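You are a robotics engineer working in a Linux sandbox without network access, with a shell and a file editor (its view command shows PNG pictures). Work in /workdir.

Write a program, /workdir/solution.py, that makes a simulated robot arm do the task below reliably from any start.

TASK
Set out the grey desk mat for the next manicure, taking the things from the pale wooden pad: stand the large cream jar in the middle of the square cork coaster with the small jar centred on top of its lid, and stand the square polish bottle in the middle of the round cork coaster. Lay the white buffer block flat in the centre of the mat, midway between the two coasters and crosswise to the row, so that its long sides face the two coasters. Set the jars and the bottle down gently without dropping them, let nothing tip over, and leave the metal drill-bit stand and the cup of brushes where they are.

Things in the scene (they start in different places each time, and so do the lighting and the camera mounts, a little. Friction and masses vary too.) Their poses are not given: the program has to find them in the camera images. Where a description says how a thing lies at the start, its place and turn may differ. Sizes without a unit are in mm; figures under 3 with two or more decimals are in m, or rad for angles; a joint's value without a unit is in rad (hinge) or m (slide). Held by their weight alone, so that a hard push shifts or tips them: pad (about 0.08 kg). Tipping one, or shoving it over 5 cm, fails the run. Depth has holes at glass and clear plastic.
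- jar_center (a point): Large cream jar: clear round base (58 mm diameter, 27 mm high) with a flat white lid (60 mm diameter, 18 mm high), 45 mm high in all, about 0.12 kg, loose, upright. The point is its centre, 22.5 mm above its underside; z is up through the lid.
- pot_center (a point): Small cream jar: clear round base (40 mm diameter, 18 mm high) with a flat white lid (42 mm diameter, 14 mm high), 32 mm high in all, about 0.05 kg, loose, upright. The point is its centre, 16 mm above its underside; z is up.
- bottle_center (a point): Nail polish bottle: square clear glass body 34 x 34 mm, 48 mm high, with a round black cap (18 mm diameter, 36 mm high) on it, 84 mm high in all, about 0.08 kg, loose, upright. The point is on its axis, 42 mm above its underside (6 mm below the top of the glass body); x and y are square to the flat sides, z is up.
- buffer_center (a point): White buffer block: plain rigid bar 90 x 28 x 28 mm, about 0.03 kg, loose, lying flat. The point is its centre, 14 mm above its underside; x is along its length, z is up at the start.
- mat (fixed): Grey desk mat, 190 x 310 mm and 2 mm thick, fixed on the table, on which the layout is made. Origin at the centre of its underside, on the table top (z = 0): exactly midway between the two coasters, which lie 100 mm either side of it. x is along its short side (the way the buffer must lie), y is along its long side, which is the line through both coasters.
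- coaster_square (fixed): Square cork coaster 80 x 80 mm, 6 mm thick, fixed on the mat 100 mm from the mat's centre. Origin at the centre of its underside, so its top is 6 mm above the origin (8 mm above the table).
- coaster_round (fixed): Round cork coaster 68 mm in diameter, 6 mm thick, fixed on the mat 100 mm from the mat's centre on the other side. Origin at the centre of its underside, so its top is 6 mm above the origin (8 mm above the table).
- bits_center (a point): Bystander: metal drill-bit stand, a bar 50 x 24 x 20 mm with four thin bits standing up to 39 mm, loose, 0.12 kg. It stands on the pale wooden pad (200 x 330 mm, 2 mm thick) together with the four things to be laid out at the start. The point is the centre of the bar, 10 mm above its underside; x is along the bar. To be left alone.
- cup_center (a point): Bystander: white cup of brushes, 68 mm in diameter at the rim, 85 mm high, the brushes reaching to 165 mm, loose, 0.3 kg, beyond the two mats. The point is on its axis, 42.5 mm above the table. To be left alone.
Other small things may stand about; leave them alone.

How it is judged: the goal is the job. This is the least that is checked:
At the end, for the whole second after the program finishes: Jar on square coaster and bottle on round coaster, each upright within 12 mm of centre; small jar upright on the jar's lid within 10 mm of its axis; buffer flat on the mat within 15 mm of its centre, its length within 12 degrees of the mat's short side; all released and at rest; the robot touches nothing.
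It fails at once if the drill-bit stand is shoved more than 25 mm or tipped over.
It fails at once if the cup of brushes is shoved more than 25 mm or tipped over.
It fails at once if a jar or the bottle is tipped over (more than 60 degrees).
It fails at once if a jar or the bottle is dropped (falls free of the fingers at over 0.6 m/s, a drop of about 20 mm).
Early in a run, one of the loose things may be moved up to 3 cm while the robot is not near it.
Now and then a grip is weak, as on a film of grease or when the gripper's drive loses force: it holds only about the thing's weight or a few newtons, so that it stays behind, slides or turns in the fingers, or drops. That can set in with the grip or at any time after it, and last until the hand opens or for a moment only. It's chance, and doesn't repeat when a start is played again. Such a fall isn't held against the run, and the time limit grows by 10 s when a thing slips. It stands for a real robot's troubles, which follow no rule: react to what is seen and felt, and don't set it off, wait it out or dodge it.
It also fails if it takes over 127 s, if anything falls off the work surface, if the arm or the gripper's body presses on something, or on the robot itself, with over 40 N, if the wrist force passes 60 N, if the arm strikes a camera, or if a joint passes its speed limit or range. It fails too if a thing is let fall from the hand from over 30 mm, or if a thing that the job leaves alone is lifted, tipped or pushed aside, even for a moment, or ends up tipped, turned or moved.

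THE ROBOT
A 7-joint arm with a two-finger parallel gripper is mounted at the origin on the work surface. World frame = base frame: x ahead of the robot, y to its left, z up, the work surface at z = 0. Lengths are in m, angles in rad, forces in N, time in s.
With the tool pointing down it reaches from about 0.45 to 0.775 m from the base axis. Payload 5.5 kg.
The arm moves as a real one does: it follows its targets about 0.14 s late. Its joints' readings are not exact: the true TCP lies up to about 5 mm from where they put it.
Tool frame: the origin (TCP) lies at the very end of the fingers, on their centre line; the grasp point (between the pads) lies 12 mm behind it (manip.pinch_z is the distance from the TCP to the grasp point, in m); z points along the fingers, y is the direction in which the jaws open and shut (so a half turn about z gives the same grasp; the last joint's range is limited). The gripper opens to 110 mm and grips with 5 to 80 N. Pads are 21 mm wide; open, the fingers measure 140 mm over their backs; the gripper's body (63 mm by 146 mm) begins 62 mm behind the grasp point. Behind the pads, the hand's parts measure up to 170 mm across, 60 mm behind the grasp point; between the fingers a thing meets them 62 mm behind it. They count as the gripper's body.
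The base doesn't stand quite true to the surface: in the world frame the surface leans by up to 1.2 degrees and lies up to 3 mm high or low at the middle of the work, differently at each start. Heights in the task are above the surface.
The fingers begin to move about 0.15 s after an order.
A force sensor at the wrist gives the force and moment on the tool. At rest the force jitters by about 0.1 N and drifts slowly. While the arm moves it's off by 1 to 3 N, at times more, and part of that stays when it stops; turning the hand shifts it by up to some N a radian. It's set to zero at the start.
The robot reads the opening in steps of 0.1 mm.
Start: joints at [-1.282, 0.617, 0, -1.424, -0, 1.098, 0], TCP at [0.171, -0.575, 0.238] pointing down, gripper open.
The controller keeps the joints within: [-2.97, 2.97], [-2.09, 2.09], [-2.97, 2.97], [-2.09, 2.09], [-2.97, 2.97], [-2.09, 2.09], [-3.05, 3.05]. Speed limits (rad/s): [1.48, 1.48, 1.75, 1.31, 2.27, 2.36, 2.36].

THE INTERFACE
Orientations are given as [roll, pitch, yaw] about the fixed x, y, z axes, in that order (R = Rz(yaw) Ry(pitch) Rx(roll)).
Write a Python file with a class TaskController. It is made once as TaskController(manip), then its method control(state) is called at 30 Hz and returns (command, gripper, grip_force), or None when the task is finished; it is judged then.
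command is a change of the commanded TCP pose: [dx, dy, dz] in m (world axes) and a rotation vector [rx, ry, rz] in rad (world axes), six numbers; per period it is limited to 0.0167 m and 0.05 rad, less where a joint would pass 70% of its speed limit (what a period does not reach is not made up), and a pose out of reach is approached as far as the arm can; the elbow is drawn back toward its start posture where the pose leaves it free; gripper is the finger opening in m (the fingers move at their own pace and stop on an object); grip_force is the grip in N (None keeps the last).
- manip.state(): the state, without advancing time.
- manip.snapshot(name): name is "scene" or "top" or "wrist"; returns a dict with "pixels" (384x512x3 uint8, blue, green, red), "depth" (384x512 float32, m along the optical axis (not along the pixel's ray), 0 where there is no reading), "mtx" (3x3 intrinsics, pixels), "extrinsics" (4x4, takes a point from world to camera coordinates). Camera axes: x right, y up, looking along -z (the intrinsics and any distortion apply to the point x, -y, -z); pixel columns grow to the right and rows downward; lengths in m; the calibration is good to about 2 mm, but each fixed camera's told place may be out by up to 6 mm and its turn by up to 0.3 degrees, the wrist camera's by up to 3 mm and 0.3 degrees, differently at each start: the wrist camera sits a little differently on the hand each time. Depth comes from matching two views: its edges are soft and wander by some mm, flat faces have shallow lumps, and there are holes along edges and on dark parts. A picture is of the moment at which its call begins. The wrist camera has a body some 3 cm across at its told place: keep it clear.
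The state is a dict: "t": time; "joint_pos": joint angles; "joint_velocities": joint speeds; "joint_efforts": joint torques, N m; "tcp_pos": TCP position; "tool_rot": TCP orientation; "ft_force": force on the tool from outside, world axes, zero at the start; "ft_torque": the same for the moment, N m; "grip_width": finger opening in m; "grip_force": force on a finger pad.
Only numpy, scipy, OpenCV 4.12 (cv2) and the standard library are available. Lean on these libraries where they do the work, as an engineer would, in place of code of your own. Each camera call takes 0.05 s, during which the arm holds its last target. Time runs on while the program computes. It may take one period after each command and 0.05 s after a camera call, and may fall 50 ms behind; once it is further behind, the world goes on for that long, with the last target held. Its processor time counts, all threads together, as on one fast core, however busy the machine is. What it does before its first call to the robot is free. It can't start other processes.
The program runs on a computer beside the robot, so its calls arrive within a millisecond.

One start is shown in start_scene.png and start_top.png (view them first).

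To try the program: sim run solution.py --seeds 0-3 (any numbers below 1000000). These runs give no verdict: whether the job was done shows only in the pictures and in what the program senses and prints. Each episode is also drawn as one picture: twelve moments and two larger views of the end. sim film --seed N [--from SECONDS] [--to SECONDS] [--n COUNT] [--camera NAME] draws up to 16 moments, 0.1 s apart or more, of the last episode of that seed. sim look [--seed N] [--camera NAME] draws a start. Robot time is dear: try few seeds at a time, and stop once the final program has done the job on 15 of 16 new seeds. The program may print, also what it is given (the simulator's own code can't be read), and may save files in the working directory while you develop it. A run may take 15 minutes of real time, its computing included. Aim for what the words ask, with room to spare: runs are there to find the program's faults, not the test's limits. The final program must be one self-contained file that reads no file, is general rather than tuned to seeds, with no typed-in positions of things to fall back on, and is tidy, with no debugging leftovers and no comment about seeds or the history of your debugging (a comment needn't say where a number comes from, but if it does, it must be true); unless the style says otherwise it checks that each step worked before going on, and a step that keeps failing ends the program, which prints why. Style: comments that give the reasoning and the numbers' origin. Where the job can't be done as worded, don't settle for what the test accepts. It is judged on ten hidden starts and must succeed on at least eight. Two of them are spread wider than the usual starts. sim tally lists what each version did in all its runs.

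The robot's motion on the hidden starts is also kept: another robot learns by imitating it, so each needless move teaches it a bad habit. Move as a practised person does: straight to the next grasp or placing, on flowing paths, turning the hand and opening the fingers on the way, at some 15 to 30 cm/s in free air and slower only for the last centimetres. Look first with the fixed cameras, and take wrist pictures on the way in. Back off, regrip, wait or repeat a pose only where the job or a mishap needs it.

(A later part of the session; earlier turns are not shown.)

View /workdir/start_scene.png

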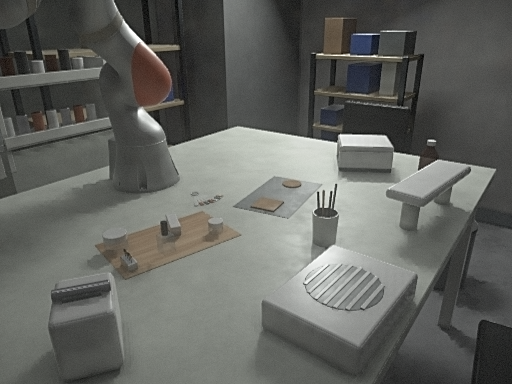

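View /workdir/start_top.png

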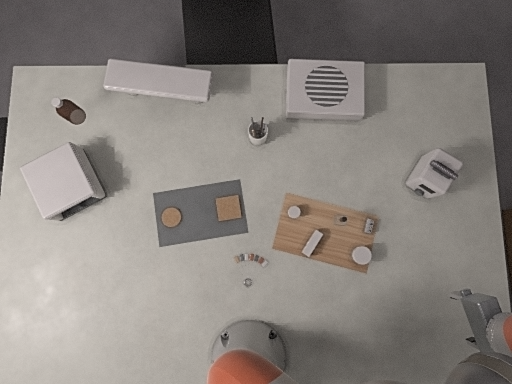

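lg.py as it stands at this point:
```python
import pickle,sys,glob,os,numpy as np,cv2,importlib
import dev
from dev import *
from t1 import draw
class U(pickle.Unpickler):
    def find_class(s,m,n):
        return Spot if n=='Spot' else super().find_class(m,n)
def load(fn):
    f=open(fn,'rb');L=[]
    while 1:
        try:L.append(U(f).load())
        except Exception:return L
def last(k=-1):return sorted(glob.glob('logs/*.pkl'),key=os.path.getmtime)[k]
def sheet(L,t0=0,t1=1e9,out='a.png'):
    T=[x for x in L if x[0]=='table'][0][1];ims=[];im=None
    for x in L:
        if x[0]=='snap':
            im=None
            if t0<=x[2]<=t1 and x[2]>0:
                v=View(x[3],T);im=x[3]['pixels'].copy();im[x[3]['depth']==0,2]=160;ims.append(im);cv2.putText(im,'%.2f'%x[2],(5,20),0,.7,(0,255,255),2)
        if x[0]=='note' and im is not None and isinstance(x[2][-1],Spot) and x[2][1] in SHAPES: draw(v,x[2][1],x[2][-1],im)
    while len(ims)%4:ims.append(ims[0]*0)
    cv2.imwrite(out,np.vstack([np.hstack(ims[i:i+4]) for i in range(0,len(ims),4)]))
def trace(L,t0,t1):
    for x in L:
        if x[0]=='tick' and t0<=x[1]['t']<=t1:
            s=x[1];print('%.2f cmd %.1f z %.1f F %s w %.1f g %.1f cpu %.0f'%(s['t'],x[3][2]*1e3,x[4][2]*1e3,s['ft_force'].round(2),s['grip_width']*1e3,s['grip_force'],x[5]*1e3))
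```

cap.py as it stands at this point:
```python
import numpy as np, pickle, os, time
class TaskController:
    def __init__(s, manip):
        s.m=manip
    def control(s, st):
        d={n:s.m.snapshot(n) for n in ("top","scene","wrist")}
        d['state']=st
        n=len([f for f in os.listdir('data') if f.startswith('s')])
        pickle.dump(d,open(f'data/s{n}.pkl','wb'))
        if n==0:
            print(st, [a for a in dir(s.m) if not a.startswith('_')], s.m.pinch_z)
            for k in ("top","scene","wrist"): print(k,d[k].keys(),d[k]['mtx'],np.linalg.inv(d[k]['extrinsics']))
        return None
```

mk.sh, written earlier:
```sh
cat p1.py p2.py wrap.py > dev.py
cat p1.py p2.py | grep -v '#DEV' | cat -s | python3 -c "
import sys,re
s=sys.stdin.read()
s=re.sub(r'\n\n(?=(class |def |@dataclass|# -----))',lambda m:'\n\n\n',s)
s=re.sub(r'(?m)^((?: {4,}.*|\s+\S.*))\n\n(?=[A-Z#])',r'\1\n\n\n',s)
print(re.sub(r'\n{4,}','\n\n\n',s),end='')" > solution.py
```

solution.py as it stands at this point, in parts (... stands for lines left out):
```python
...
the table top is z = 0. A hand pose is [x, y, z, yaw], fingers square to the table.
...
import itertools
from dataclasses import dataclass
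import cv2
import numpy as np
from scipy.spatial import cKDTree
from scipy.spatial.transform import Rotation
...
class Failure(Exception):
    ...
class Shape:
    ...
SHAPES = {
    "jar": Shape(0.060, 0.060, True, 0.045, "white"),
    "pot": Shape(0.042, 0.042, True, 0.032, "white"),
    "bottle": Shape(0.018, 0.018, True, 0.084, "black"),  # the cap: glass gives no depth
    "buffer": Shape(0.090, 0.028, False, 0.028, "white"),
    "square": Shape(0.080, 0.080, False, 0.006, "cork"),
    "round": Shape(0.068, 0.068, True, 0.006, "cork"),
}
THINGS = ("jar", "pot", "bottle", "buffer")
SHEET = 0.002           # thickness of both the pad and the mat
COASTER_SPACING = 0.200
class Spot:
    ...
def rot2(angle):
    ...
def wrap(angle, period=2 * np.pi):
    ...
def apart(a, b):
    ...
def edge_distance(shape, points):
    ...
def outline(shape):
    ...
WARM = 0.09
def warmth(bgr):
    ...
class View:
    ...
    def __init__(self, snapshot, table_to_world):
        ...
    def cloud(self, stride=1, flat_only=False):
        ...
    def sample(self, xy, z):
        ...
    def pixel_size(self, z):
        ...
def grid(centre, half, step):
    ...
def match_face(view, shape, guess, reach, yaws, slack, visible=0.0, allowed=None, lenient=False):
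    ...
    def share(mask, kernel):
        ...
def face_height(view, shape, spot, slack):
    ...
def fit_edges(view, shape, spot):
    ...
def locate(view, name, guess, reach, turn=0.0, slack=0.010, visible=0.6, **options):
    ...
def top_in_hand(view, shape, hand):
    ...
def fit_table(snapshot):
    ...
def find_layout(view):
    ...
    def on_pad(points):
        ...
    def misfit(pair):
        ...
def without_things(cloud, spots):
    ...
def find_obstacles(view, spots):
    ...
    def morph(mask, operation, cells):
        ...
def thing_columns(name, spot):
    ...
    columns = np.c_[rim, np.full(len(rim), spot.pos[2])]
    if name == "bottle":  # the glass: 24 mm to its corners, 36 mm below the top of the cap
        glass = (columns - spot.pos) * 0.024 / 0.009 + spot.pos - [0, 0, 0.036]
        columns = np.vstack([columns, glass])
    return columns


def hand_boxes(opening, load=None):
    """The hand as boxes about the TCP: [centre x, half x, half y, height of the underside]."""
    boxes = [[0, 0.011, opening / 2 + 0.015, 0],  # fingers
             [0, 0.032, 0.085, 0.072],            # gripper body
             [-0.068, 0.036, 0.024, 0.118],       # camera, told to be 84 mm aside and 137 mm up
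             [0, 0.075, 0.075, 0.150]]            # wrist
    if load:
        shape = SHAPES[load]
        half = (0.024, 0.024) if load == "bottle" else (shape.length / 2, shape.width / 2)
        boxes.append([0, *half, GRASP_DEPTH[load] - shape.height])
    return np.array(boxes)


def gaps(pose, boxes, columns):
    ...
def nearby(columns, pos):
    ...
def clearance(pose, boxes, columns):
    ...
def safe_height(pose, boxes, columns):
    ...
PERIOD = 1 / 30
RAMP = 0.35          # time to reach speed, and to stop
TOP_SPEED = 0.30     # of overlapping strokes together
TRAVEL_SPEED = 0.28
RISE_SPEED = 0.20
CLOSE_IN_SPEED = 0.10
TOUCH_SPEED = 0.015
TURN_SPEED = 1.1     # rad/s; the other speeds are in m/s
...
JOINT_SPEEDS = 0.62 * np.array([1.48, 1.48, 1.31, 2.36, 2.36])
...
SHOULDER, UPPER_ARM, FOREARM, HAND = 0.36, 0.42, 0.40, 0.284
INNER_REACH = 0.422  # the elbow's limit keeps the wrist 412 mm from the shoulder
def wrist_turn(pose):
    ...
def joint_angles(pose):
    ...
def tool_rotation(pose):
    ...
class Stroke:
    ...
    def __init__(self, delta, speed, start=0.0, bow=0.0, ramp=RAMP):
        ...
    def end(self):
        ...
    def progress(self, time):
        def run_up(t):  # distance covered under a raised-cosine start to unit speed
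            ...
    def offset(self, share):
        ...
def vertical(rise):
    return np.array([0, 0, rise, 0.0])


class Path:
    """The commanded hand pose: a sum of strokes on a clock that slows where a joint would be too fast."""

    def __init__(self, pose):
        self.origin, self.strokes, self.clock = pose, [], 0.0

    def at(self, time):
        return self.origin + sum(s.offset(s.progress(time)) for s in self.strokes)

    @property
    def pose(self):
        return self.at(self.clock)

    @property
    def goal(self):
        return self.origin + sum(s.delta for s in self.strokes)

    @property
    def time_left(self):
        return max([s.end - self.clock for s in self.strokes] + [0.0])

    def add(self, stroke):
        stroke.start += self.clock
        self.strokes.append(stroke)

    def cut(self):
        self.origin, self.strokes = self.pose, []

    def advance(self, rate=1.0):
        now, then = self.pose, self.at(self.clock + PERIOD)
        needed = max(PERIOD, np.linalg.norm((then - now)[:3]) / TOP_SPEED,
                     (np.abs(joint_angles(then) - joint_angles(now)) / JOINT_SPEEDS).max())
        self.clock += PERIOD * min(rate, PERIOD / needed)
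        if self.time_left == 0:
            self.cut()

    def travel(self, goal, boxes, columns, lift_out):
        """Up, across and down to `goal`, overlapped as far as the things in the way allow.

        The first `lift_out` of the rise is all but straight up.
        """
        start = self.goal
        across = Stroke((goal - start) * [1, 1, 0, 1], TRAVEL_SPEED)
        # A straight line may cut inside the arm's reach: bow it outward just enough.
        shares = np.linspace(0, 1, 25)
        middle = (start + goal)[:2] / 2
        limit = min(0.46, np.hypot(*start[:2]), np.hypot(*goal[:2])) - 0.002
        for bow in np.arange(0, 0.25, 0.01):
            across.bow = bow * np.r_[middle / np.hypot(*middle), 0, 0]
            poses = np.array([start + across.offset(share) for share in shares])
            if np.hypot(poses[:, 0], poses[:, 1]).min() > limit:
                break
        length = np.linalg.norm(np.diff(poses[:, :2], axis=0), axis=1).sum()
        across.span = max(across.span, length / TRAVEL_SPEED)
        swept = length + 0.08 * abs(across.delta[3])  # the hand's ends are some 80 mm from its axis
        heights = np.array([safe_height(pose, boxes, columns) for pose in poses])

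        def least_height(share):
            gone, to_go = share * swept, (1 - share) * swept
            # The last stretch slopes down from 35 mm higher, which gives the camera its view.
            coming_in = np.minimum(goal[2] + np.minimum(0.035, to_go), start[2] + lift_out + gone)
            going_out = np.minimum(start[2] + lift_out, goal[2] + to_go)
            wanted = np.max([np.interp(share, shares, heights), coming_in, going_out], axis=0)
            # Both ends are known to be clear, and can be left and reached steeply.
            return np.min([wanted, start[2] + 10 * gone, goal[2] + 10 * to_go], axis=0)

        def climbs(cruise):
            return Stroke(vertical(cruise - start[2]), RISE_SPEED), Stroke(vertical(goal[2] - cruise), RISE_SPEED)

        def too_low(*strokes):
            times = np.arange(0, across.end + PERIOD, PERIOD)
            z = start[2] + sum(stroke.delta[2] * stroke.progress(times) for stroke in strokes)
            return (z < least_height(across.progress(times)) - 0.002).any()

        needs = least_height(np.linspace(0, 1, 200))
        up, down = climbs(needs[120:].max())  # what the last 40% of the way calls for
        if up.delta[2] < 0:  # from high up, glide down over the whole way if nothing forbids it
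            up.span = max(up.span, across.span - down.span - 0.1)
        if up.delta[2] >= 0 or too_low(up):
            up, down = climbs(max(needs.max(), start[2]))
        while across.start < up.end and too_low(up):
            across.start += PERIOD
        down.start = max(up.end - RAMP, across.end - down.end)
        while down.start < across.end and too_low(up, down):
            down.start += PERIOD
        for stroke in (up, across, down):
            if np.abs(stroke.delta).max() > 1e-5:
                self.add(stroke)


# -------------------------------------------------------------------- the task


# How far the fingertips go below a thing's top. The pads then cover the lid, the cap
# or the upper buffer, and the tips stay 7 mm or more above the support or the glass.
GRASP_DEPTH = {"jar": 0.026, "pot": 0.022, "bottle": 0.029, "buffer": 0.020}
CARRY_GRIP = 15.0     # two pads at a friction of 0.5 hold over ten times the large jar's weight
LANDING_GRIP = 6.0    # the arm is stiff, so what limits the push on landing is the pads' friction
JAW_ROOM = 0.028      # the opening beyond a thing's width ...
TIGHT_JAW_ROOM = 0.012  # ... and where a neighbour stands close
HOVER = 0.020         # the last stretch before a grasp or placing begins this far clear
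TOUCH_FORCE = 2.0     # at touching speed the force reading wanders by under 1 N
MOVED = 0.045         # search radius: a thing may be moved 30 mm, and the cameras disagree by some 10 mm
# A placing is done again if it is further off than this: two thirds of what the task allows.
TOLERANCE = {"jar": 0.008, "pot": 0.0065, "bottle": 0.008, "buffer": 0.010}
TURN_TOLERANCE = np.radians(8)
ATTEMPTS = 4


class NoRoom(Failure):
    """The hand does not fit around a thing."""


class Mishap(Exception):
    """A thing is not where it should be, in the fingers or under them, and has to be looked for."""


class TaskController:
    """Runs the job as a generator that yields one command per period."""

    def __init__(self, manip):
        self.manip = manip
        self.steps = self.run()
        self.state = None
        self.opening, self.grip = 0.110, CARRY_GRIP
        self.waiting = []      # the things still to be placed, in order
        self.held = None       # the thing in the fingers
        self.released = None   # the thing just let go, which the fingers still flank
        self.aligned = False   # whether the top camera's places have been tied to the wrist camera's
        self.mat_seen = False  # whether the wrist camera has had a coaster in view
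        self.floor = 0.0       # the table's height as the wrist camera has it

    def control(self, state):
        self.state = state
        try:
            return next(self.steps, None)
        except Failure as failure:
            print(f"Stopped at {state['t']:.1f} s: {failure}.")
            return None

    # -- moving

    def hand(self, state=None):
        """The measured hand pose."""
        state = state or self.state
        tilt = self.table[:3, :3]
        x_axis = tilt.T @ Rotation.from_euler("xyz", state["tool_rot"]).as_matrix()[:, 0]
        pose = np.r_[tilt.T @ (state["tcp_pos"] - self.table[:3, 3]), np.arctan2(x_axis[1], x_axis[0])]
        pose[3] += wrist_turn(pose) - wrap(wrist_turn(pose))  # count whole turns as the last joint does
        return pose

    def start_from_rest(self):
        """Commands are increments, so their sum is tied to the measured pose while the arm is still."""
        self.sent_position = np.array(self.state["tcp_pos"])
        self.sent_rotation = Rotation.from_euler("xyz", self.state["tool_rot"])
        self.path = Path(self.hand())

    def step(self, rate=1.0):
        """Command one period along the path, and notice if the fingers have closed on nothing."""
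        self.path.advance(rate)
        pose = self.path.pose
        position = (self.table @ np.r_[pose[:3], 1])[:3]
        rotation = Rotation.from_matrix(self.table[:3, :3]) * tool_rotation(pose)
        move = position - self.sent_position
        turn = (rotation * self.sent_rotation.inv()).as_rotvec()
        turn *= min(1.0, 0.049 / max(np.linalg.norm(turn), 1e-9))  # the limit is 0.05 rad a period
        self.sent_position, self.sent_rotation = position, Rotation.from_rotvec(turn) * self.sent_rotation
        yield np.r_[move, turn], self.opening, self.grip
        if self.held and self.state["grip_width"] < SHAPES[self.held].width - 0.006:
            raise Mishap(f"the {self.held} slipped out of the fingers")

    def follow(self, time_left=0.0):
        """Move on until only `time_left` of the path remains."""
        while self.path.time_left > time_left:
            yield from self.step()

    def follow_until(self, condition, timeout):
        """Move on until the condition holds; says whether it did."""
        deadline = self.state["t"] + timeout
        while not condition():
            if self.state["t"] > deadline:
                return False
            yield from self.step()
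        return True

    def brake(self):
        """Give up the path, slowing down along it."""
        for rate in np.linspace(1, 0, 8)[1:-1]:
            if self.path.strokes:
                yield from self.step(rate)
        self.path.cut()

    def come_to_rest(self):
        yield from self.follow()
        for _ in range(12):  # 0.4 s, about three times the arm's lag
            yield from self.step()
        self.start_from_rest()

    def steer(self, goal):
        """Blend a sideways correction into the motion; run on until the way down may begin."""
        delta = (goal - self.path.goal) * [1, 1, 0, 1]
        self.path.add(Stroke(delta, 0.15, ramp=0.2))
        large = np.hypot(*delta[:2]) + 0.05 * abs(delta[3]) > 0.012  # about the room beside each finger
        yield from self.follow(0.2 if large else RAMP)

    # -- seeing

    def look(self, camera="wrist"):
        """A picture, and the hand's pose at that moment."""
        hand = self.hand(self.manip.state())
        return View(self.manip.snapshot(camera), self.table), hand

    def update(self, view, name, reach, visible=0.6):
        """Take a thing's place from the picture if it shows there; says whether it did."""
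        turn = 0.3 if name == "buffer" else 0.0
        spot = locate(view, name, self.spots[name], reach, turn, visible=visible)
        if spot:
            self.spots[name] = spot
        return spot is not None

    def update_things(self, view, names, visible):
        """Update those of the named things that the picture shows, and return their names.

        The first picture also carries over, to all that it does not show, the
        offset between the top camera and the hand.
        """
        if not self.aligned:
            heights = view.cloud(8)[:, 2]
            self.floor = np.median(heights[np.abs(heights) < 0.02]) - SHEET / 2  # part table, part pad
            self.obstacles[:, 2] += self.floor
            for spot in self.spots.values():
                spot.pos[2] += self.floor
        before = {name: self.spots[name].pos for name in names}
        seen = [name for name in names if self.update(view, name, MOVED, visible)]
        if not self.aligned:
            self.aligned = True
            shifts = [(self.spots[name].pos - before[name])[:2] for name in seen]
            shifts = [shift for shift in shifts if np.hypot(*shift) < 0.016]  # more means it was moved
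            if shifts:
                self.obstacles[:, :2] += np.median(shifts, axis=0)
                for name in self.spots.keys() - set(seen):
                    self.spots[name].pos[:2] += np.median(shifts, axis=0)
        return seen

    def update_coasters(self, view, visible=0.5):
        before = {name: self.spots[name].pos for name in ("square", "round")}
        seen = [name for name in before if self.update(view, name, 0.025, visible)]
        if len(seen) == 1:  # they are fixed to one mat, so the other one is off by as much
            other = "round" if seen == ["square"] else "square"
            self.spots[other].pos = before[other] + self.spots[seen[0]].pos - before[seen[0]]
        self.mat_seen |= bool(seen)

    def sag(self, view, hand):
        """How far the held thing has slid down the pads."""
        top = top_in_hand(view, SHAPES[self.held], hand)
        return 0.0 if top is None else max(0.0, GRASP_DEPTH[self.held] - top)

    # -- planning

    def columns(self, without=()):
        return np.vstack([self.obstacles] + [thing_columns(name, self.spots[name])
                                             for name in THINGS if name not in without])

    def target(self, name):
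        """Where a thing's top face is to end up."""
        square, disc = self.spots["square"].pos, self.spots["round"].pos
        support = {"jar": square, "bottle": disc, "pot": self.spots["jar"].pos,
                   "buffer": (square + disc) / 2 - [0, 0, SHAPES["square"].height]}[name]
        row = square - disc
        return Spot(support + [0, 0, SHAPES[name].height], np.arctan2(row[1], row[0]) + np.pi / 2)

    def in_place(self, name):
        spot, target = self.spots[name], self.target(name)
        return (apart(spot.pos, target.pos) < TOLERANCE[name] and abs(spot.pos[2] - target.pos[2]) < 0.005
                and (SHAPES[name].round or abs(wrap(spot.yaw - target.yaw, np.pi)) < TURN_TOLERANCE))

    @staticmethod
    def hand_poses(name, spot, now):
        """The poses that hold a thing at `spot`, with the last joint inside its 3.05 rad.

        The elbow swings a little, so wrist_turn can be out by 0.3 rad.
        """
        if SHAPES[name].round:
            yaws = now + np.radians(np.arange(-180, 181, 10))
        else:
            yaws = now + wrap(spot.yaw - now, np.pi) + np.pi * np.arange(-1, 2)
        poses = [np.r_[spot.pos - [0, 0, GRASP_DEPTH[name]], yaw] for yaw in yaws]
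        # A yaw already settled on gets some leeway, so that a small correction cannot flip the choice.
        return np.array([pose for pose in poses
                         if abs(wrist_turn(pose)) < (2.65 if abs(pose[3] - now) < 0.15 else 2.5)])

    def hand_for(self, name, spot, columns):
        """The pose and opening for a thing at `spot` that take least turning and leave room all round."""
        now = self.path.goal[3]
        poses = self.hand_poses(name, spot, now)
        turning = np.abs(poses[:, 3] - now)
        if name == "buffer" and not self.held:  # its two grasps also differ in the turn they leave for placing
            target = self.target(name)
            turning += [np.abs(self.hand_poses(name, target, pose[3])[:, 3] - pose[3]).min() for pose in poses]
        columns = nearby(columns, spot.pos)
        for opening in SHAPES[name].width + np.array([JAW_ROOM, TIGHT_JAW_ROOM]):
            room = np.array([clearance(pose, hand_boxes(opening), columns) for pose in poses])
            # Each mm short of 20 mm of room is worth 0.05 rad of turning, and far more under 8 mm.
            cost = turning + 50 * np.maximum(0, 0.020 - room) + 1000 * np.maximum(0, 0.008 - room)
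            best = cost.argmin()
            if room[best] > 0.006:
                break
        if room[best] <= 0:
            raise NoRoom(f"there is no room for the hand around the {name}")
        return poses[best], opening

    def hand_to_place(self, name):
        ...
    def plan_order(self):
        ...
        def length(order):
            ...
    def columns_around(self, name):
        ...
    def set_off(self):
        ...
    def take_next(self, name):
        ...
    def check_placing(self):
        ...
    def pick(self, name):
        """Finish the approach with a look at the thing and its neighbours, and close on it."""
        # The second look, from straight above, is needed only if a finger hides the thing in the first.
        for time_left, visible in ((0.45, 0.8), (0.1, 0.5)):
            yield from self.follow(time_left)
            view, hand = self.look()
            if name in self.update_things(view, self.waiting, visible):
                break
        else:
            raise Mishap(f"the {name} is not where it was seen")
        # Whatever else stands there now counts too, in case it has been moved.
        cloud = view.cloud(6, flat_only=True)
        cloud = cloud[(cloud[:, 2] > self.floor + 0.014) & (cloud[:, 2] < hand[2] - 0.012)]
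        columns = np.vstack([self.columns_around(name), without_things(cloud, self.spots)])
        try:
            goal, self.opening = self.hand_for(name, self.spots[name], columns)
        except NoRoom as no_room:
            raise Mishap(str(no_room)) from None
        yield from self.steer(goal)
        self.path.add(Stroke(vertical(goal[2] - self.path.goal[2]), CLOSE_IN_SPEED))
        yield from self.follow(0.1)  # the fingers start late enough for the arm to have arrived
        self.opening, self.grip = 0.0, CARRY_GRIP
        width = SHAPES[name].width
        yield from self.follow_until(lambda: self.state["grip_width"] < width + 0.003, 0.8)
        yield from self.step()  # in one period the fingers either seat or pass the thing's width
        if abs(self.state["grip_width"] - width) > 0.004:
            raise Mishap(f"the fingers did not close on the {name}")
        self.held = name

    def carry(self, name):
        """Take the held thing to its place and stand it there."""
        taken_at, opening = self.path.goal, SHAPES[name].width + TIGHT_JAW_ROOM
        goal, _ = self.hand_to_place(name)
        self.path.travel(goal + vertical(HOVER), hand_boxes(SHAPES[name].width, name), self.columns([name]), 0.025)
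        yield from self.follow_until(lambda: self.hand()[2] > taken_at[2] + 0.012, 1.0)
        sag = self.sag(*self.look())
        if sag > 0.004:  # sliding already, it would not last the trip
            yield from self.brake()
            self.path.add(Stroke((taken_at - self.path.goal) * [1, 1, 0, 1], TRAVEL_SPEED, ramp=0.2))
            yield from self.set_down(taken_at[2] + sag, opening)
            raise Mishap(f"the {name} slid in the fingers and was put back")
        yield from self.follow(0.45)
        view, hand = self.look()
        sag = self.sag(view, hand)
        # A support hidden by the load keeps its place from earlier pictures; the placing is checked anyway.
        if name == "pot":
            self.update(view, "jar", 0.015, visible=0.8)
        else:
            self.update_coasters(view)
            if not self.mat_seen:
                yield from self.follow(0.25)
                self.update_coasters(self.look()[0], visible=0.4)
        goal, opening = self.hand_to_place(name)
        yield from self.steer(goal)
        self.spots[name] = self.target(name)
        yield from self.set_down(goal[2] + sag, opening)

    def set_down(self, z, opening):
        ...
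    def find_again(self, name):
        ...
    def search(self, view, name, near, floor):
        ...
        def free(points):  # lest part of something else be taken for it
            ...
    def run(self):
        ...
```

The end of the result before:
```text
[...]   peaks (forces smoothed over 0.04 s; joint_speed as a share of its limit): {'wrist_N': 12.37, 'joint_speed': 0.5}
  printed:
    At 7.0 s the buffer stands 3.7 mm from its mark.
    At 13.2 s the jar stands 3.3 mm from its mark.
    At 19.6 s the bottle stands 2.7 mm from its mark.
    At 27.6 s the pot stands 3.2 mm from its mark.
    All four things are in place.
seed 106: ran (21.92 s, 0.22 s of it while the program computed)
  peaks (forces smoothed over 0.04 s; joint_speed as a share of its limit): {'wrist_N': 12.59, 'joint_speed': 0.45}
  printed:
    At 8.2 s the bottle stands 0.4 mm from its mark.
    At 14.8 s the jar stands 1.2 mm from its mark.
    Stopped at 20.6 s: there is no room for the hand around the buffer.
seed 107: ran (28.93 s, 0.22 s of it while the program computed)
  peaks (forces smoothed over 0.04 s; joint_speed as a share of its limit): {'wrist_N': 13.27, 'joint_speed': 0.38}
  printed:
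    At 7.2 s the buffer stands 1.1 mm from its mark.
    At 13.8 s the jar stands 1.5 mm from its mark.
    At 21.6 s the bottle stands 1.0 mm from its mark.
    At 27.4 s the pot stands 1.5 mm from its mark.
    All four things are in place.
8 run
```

```bash
cd /workdir; grep drawn fin1.txt | grep -E "100|106"; sim run dev.py --seeds 100 > out.txt; sim run dev.py --seeds 106 >> out.txt; grep -E "room|pkl|^seed" out.txt; python3 -c "
from lg import *
ims=[]
for k in (-2,-1):
  L=load(last(k));s=L[0][3];T=fit_table(s);v=View(s,T);S=find_layout(v);O=find_obstacles(v,S)
  im=cv2.resize(s['pixels'],None,fx=3,fy=3);q=np.c_[O[:,:2],O[:,2]*0,np.ones(len(O))]@v.projection.T
  for (u,w),h in zip(q[:,:2]/q[:,2:]*3+1,O[:,2]):cv2.circle(im,(int(u),int(w)),1,(0,0,255) if h>.16 else (0,255,0) if h>.05 else (255,0,0),-1)
  for n in S:
    draw(v,n,S[n],im,3);d=np.hypot(*(O[:,:2]-S[n].pos[:2]).T);print(n,S[n].pos.round(3),O[d.argmin()].round(3),d.min().round(3))
  ims.append(im[250:900])
cv2.imwrite('a.png',np.vstack(ims))"
```

View /workdir/a.png

```text
seed 100 drawn, picture: /workdir/pics/film_35_100.png
seed 106 drawn, picture: /workdir/pics/film_35_106.png
seed 100: ran (22.88 s, 0.2 s of it while the program computed)
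    /workdir/logs/3028265918_13124.pkl
    0.00 room buffer 0.0335 0.0560 1.1457
    3.05 room buffer 0.0358 0.0560 0.0104
    4.13 room buffer 1.0000 0.0560 -0.1489
    6.87 room buffer 1.0000 0.0560 -0.0026
    8.05 room bottle 0.0564 0.0460 0.0000
    10.13 room bottle 0.0552 0.0460 0.0000
    11.32 room bottle 0.0591 0.0460 0.0000
    12.97 room bottle 0.0573 0.0460 0.0000
    14.15 room jar 0.0670 0.0880 0.0000
    16.43 room jar 0.0685 0.0880 0.0000
    17.62 room jar 0.0266 0.0880 -0.8727
    20.50 room jar 0.0266 0.0880 0.0000
    21.58 room pot 0.0000 0.0540 0.0000
    Stopped at 21.6 s: there is no room for the hand around the pot.
seed 100 drawn, picture: /workdir/pics/film_36_100.png
seed 106: ran (21.86 s, 0.19 s of it while the program computed)
    /workdir/logs/3041047480_14960.pkl
    0.00 room buffer 0.0000 0.0400 0.6033
    0.00 room bottle 0.0601 0.0460 0.0000
    3.74 room bottle 0.0603 0.0460 0.0000
    4.89 room bottle 1.0000 0.0460 0.0000
    6.38 room bottle 1.0000 0.0460 0.0000
    7.62 room buffer 0.0000 0.0400 0.6033
    7.62 room jar 0.0407 0.0880 0.0000
    9.54 room jar 0.0418 0.0880 0.0000
    10.69 room jar 1.0000 0.0880 0.0000
    13.04 room jar 1.0000 0.0880 0.0000
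    14.29 room buffer 0.0000 0.0400 0.6033
    14.29 room pot 0.0399 0.0700 0.0000
    16.11 room pot 0.0376 0.0700 0.0000
    17.29 room pot 1.0000 0.0700 0.0000
    19.31 room pot 1.0000 0.0700 0.0000
    20.56 room buffer 0.0000 0.0400 0.6033
    Stopped at 20.6 s: there is no room for the hand around the buffer.
seed 106 drawn, picture: /workdir/pics/film_37_106.png
round [0.463 0.219 0.01 ] [0.532 0.484 0.079] 0.274
square [0.518 0.412 0.008] [0.532 0.484 0.079] 0.073
jar [ 0.617 -0.244  0.047] [ 0.7   -0.244  0.041] 0.083
pot [0.642 0.007 0.033] [0.708 0.004 0.168] 0.066
bottle [ 0.584 -0.089  0.084] [0.708 0.004 0.168] 0.155
buffer [ 0.694 -0.149  0.028] [ 0.7   -0.236  0.041] 0.087
round [ 0.502 -0.024  0.007] [0.5   0.148 0.041] 0.172
square [ 0.498 -0.224  0.007] [ 0.332 -0.236  0.041] 0.167
jar [0.415 0.35  0.043] [0.532 0.492 0.07 ] 0.184
pot [0.39  0.189 0.033] [0.46  0.156 0.041] 0.077
bottle [0.491 0.249 0.08 ] [0.492 0.164 0.041] 0.085
buffer [0.52  0.406 0.028] [0.532 0.492 0.07 ] 0.087
```

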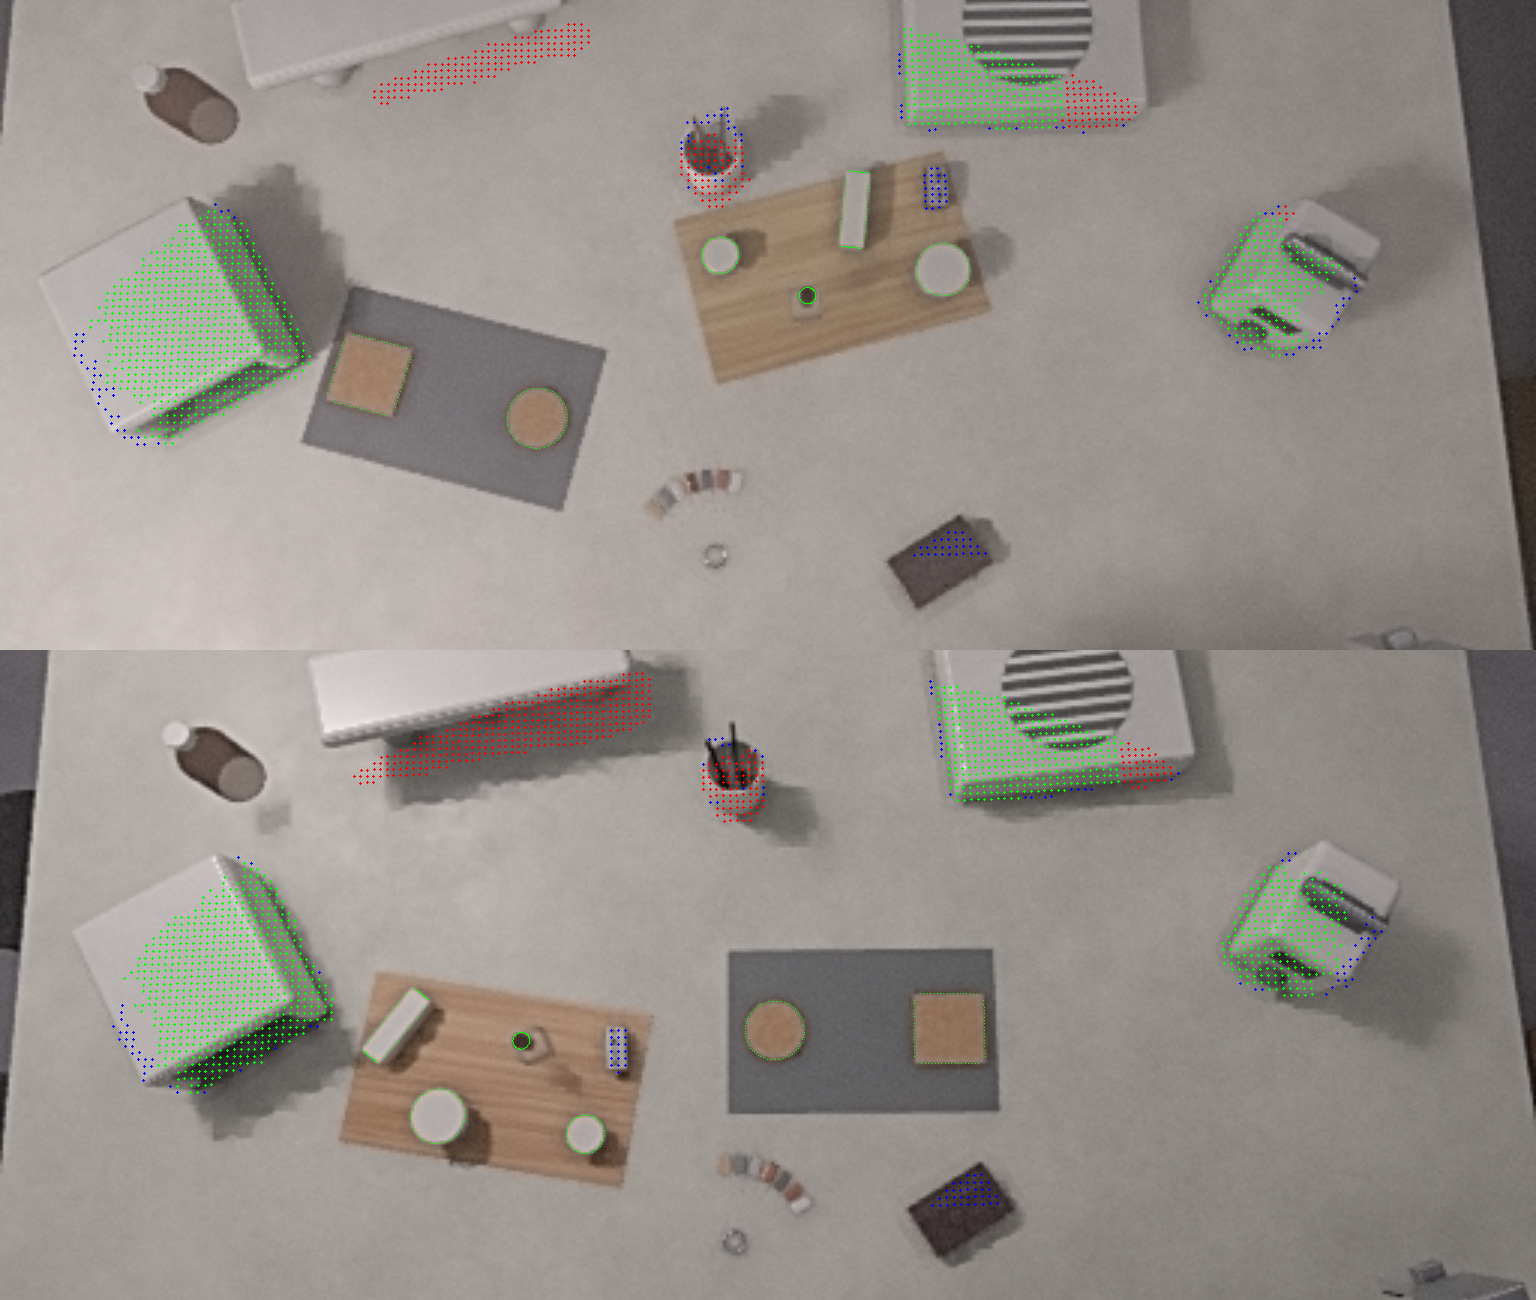

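```bash
cd /workdir; (cat p1.py p2.py; cat <<'E'

import pickle
class TaskController(TaskController):
    def run(s):
        s.table=np.eye(4);s.start_from_rest();out=[]
        for pose,w in (([.45,-.45,.22,2.2],.056),([.45,-.45,.22,2.2],.11),([.45,-.45,.22,3.77],.056)):
            s.opening=w;s.path.add(Stroke(np.array(pose)-s.path.goal,.28));yield from s.come_to_rest()
            out.append((s.hand(),s.manip.snapshot('scene')))
        pickle.dump(out,open('/workdir/data/hand.pkl','wb'))
E
) > meas.py; sim run meas.py --seeds 1 | head -3
cat > cap.py <<'E'
import pickle,time,os
class TaskController:
    def __init__(s,m): s.m=m
    def control(s,st):
        pickle.dump({'top':s.m.snapshot('top')},open(f'/workdir/data/t{time.time_ns()}_{os.getpid()}.pkl','wb'))
E
sim run cap.py --seeds 200-247 | tail -1
python3 -c "
from lg import *
ims=[]
for h,s in pickle.load(open('data/hand.pkl','rb')):
  c=View(s,np.eye(4)).cloud(1,True)-h[:3];c[:,:2]=c[:,:2]@rot2(h[3]);c=c[(abs(c[:,:2])<.13).all(1)&(c[:,2]>-.02)&(c[:,2]<.3)]
  for z in np.arange(0,.26,.015):
    k=c[(c[:,2]>=z)&(c[:,2]<z+.015)]
    if len(k):print('%3d'%(z*1e3),(k[:,:2].min(0)*1e3).round(),(k[:,:2].max(0)*1e3).round(),end=' |\n')
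  print();ims.append(s['pixels'])
cv2.imwrite('a.png',np.hstack(ims))"
```

View /workdir/a.png

```text
seed 1: ran (6.62 s)
  peaks (forces smoothed over 0.04 s; joint_speed as a share of its limit): {'wrist_N': 2.48, 'joint_speed': 0.44}
seed 1 drawn, picture: /workdir/pics/film_38_1.png
48 run
  0 [-16. -40.] [-15.  33.] |
 15 [-16. -41.] [-15.  32.] |
 45 [-17. -42.] [-15.  34.] |
 75 [-32. -69.] [-29.  59.] |
 90 [-33. -69.] [-28.  62.] |
105 [-33. -72.] [-27.  63.] |
120 [-33. -72.] [-26.  62.] |
135 [-36. -71.] [-26.  60.] |
150 [-38. -30.] [-21.   9.] |
164 [-52. -39.] [-35.   8.] |
180 [-57. -41.] [-40.  18.] |
195 [-58. -44.] [-35.  24.] |
210 [-60. -39.] [-43.  23.] |
224 [-63. -44.] [-41.  24.] |
240 [-67. -54.] [-37.  60.] |
255 [-72. -50.] [-44.  64.] |

 15 [-19.  54.] [-15.  57.] |
 30 [-14.  59.] [-14.  59.] |
 45 [-16. -68.] [-14. -65.] |
 75 [-32. -70.] [-28.  60.] |
 90 [-33. -69.] [-28.  59.] |
105 [-33. -70.] [-28.  61.] |
120 [-33. -72.] [-28.  61.] |
135 [-35. -73.] [-25.  61.] |
150 [-38. -28.] [-22.  11.] |
164 [-52. -42.] [-31.   2.] |
180 [-56. -39.] [-33.  22.] |
195 [-58. -45.] [-33.  24.] |
210 [-60. -41.] [-40.  25.] |
224 [-64. -44.] [-42.  21.] |
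240 [-69. -53.] [-37.  61.] |
255 [-71. -53.] [-42.  64.] |

  0 [ -8. -22.] [ 1. 49.] |
 15 [ -8. -26.] [ 2. 51.] |
 30 [ -8. -27.] [ 2. 51.] |
 45 [ -8. -27.] [-1. 49.] |
 75 [-23.  77.] [14. 81.] |
 90 [-24.  77.] [14. 79.] |
105 [-23.  77.] [14. 80.] |
120 [-23.  75.] [15. 80.] |
135 [-21.  31.] [15. 80.] |
150 [-27.  23.] [-5. 37.] |
164 [-26.  45.] [17. 54.] |
180 [-43.  35.] [22. 56.] |
195 [-44.  33.] [25. 58.] |
210 [-36.  46.] [25. 61.] |
224 [-49.  37.] [27. 63.] |
240 [-51.  38.] [59. 68.] |
255 [-51.  42.] [61. 72.] |
```

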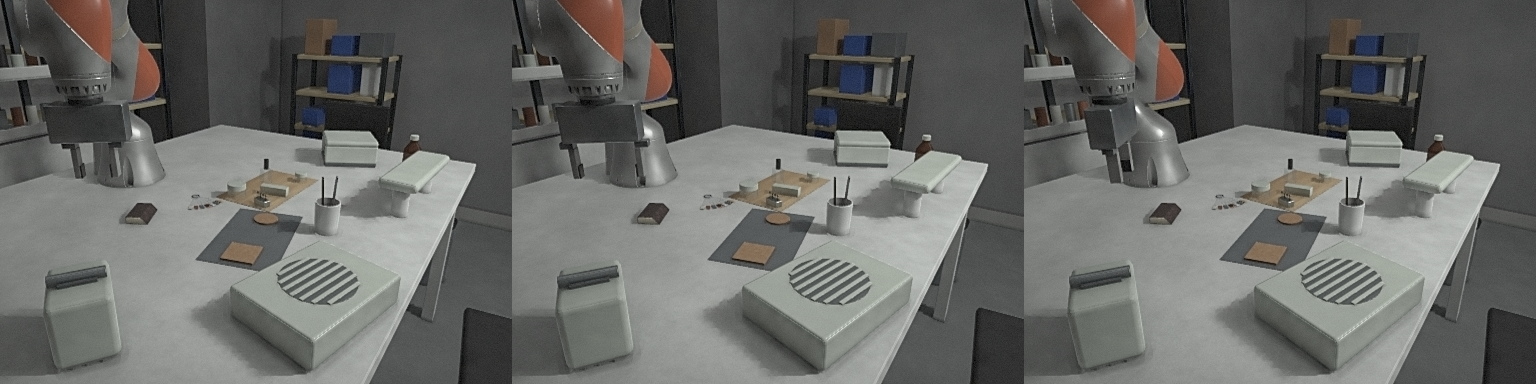

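```bash
cd /workdir; python3 - <<'E'
def rep(s,a,b):
    assert s.count(a)==1,a
    return s.replace(a,b)
s=open('p2.py').read()
a=s.index("def hand_boxes");b=s.index("def gaps(")
s=s[:a]+'''def hand_boxes(opening, load=None, overhang=0.0):
    """The hand as boxes about the TCP: [centre x, half x, half y, height of the underside].

    A load is one more box, its centre `overhang` along the tool's x.
    """
    boxes = [[0, 0.011, opening / 2 + 0.015, 0],      # fingers
             [0, 0.016, opening / 2 + 0.030, 0.062],  # their carriers, 170 mm across when wide open
             [0, 0.032, 0.073, 0.074],                # gripper body
             [-0.068, 0.036, 0.024, 0.118],           # camera, told to be 84 mm aside and 137 mm up
             [0, 0.055, 0.055, 0.163]]                # wrist, as the scene camera's depth shows it
    if load:
        shape = SHAPES[load]
        half = (0.024, 0.024) if load == "bottle" else (shape.length / 2, shape.width / 2)
        boxes.append([overhang, *half, GRASP_DEPTH[load] - shape.height])
    return np.array(boxes)


'''+s[b:]
a=s.index("    @staticmethod\n    def hand_poses");b=s.index("        columns = nearby(columns, spot.pos)")
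s=s[:a]+'''    @staticmethod
    def hand_poses(name, spot, now, overhangs):
        """The poses that hold a thing at `spot`, with the last joint inside its 3.05 rad.

        The elbow swings a little, so wrist_turn can be out by 0.3 rad.
        """
        if SHAPES[name].round:
            yaws = now + np.radians(np.arange(-180, 181, 10))
        else:
            yaws = now + wrap(spot.yaw - now, np.pi) + np.pi * np.arange(-1, 2)
        poses = [np.r_[spot.pos - [*rot2(yaw)[:, 0] * overhang, GRASP_DEPTH[name]], yaw]
                 for yaw in yaws for overhang in overhangs]
        # A yaw already settled on gets some leeway, so that a small correction cannot flip the choice.
        return np.array([pose for pose in poses
                         if abs(wrist_turn(pose)) < (2.65 if abs(pose[3] - now) < 0.15 else 2.5)])

    def hand_for(self, name, spot, columns):
        """The pose and opening for a thing at `spot` that take least turning and leave room all round."""
        now = self.path.goal[3]
        if name == "buffer" and not self.held:
            # In a tight place it can be taken off centre; 10 mm of that is worth 0.5 rad of turning.
            # Its two ways round also differ in the turn that they leave for the placing.
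            poses = self.hand_poses(name, spot, now, np.linspace(-0.027, 0.027, 7))
            effort = np.array([50 * apart(pose, spot.pos)
                               + np.abs(self.hand_poses(name, self.target(name), pose[3], [0])[:, 3] - pose[3]).min()
                               for pose in poses])
        else:
            poses, effort = self.hand_poses(name, spot, now, [self.overhang if self.held else 0.0]), 0.0
        effort = effort + np.abs(poses[:, 3] - now)
'''+s[b:]
s=rep(s,"cost = turning +","cost = effort +")
s=rep(s,'''        self.held = name
''','''        self.held = name
        self.overhang = (self.spots[name].pos - goal[:3])[:2] @ rot2(goal[3])[:, 0]
''')
s=rep(s,'''        self.released = None   #''','''        self.overhang = 0.0    # how far its centre lies from the TCP, along the tool's x
        self.released = None   #''')
s=rep(s,'''        self.path.travel(goal + vertical(HOVER), hand_boxes(SHAPES[name].width, name), self.columns([name]), 0.025)''','''        boxes = hand_boxes(SHAPES[name].width, name, self.overhang)
        self.path.travel(goal + vertical(HOVER), boxes, self.columns([name]), 0.025)''')
s=rep(s,'''            effort = np.array([50 * apart(pose, spot.pos)
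                               + np.abs(self.hand_poses(name, self.target(name), pose[3], [0])[:, 3] - pose[3]).min()
                               for pose in poses])
''','''            target = self.target(name)
            later = [np.abs(self.hand_poses(name, target, yaw, [0])[:, 3] - yaw).min() for yaw in poses[:, 3]]
            effort = 50 * np.linalg.norm(poses[:, :2] - spot.pos[:2], axis=1) + later
''')
open('p2.py','w').write(s)
E
sh mk.sh; cat > off.py <<'E'
from lg import *
import solution as S_, time
snaps=[(f,pickle.load(open(f,'rb'))['top']) for f in sorted(glob.glob('data/t*.pkl'))]+[(last(k),load(last(k))[0][3]) for k in(-2,-1)]
ims=[]
for f,s in snaps:
  c=dev._Base(None);R=[];c.note=lambda *a:R.append(a[2:]) if a[0]=='room' else None
  try:
    T=fit_table(s);v=View(s,T);c.spots=find_layout(v);c.obstacles=find_obstacles(v,c.spots)
    im=s['pixels'].copy()
    for n in c.spots:draw(v,n,c.spots[n],im)
    ims.append(im[125:290,110:420])
    rr=[np.hypot(*p.pos[:2]) for p in c.spots.values()];gap=apart(c.spots['square'].pos,c.spots['round'].pos)
    c.path=Path(np.array([.171,-.575,.238,1.86]));c.waiting=c.plan_order();o='';off=0
    while c.waiting:
      c.set_off();n=c.waiting[0];g,_=c.hand_for(n,c.spots[n],c.columns_around(n));o+=' %s %2d'%(n[:3],min(R[-1][0],.099)*1e3)
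      c.path=Path(g);c.held=n;c.overhang=(c.spots[n].pos-g[:3])[:2]@rot2(g[3])[:,0];off+=c.overhang
      g,_=c.hand_to_place(n);o+='/%2d'%(min(R[-1][0],.099)*1e3);c.spots[n]=c.target(n);c.path=Path(g);c.held=None;c.released=n;c.waiting.pop(0)
    print(o,'off %d r %.3f-%.3f gap %.0f'%(round(off*1e3),min(rr),max(rr),gap*1e3))
  except Failure as e:print(f,'FAIL',e)
cv2.imwrite('a.png',np.vstack([np.hstack(ims[i:i+6]) for i in range(0,48,6)]))
E
python3 off.py
```

View /workdir/a.png

```text
 buf 33/99 bot 46/58 jar 88/26 pot 62/48 off 0 r 0.505-0.645 gap 200
 buf 48/99 jar 58/25 bot 46/58 pot 66/45 off 0 r 0.479-0.640 gap 200
 buf 49/99 bot 46/58 jar 85/27 pot 43/49 off 0 r 0.450-0.597 gap 200
 buf 32/99 jar 19/26 bot 53/57 pot 99/47 off 0 r 0.580-0.686 gap 199
 buf 33/99 jar 28/26 bot 72/56 pot 99/48 off 0 r 0.439-0.703 gap 198
 buf 37/99 jar 35/26 bot 21/61 pot 33/56 off 0 r 0.497-0.693 gap 199
 buf 44/99 jar 33/26 bot 53/58 pot 64/48 off 0 r 0.470-0.704 gap 200
 buf 43/99 bot 73/52 jar 21/25 pot 53/47 off 0 r 0.556-0.684 gap 199
 buf 57/99 jar 40/26 bot 35/57 pot 99/48 off 0 r 0.477-0.689 gap 199
 buf 37/99 bot 73/31 jar 78/27 pot 55/49 off 0 r 0.454-0.667 gap 201
 buf 26/99 jar 45/26 bot 68/58 pot 99/48 off 0 r 0.451-0.624 gap 200
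 buf 37/99 bot 70/58 jar 12/27 pot 60/49 off 0 r 0.566-0.683 gap 201
 buf 38/99 bot 51/58 jar 63/26 pot 99/48 off 0 r 0.485-0.651 gap 200
 buf 37/99 bot 54/58 jar 77/27 pot 67/49 off 0 r 0.569-0.713 gap 200
 buf 21/99 jar 56/26 bot 48/58 pot 99/48 off 0 r 0.483-0.630 gap 200
 buf 72/99 bot 50/57 jar 68/26 pot 99/48 off 0 r 0.507-0.689 gap 199
 buf 41/99 jar 79/26 bot 63/56 pot 26/48 off 0 r 0.452-0.573 gap 198
 buf 36/99 bot 56/57 jar 27/26 pot 99/48 off 0 r 0.510-0.675 gap 200
 buf 47/99 bot 80/57 jar 51/26 pot 33/49 off 0 r 0.494-0.646 gap 200
 buf 32/86 bot 75/58 jar 58/27 pot 58/49 off 0 r 0.482-0.710 gap 201
 buf 37/99 bot 44/38 jar 70/27 pot 38/48 off 0 r 0.543-0.705 gap 200
 buf 46/99 jar 30/27 bot 71/59 pot 99/48 off 0 r 0.557-0.694 gap 201
 buf 55/99 jar 36/26 bot 54/58 pot 53/48 off 0 r 0.475-0.627 gap 200
 buf 39/ 6 jar 62/26 bot 10/57 pot 30/23 off 0 r 0.424-0.663 gap 199
 buf 68/99 bot 50/58 jar 17/26 pot 99/48 off 0 r 0.565-0.690 gap 200
 buf 46/86 bot 49/24 jar 75/26 pot 39/48 off 0 r 0.486-0.675 gap 200
 buf 39/99 bot 65/57 jar 42/26 pot 45/48 off 0 r 0.507-0.606 gap 199
 buf 36/99 bot 48/51 jar 60/27 pot 99/48 off 0 r 0.494-0.657 gap 200
 buf 38/96 bot 87/58 jar 32/27 pot 56/48 off 0 r 0.537-0.679 gap 200
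 buf 34/99 jar 69/26 bot 84/58 pot 92/48 off 0 r 0.482-0.709 gap 200
 buf 44/99 bot 70/57 jar 76/26 pot 99/49 off 0 r 0.462-0.624 gap 199
 buf 26/80 bot 70/57 jar 59/26 pot 18/56 off 0 r 0.483-0.705 gap 199
 buf 75/92 jar 38/27 bot 55/58 pot 99/48 off 0 r 0.519-0.695 gap 200
 buf 42/89 bot 89/57 jar 28/27 pot 62/49 off 0 r 0.460-0.579 gap 201
 buf 33/99 bot 47/34 jar 99/28 pot 64/49 off 0 r 0.470-0.712 gap 203
 buf 24/99 jar 25/26 bot 42/58 pot 99/48 off 0 r 0.443-0.641 gap 199
 buf 36/99 bot 72/58 jar 64/27 pot 99/48 off 0 r 0.536-0.697 gap 200
 buf 48/99 jar 62/26 bot 50/58 pot 53/48 off 0 r 0.570-0.678 gap 199
 buf 30/99 bot 39/58 jar 29/26 pot 99/48 off 0 r 0.505-0.673 gap 200
 buf 52/99 jar 38/27 bot 25/59 pot 38/48 off 0 r 0.529-0.674 gap 201
 buf 30/99 bot 61/59 jar 89/27 pot 63/41 off 0 r 0.482-0.706 gap 201
 buf 39/99 jar 40/41 bot 37/63 pot 81/76 off 0 r 0.476-0.664 gap 201
 buf 36/99 bot 68/58 jar 29/27 pot 99/48 off 0 r 0.505-0.670 gap 200
 buf 36/95 jar 43/26 bot 58/57 pot 36/48 off 0 r 0.468-0.696 gap 199
 buf 43/99 bot 28/58 jar 83/27 pot 99/49 off 0 r 0.473-0.700 gap 201
 buf 54/99 bot 41/54 jar 30/27 pot 63/48 off 0 r 0.449-0.669 gap 200
 buf 36/99 jar 67/26 bot 87/57 pot 42/49 off 0 r 0.533-0.633 gap 200
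 buf 64/99 jar 64/26 bot 55/57 pot 32/49 off 0 r 0.440-0.684 gap 200
 buf 37/99 bot 56/59 jar 67/16 pot  5/60 off 0 r 0.512-0.710 gap 201
 buf  9/99 bot 48/58 jar 81/27 pot 58/48 off 0 r 0.434-0.659 gap 200
```

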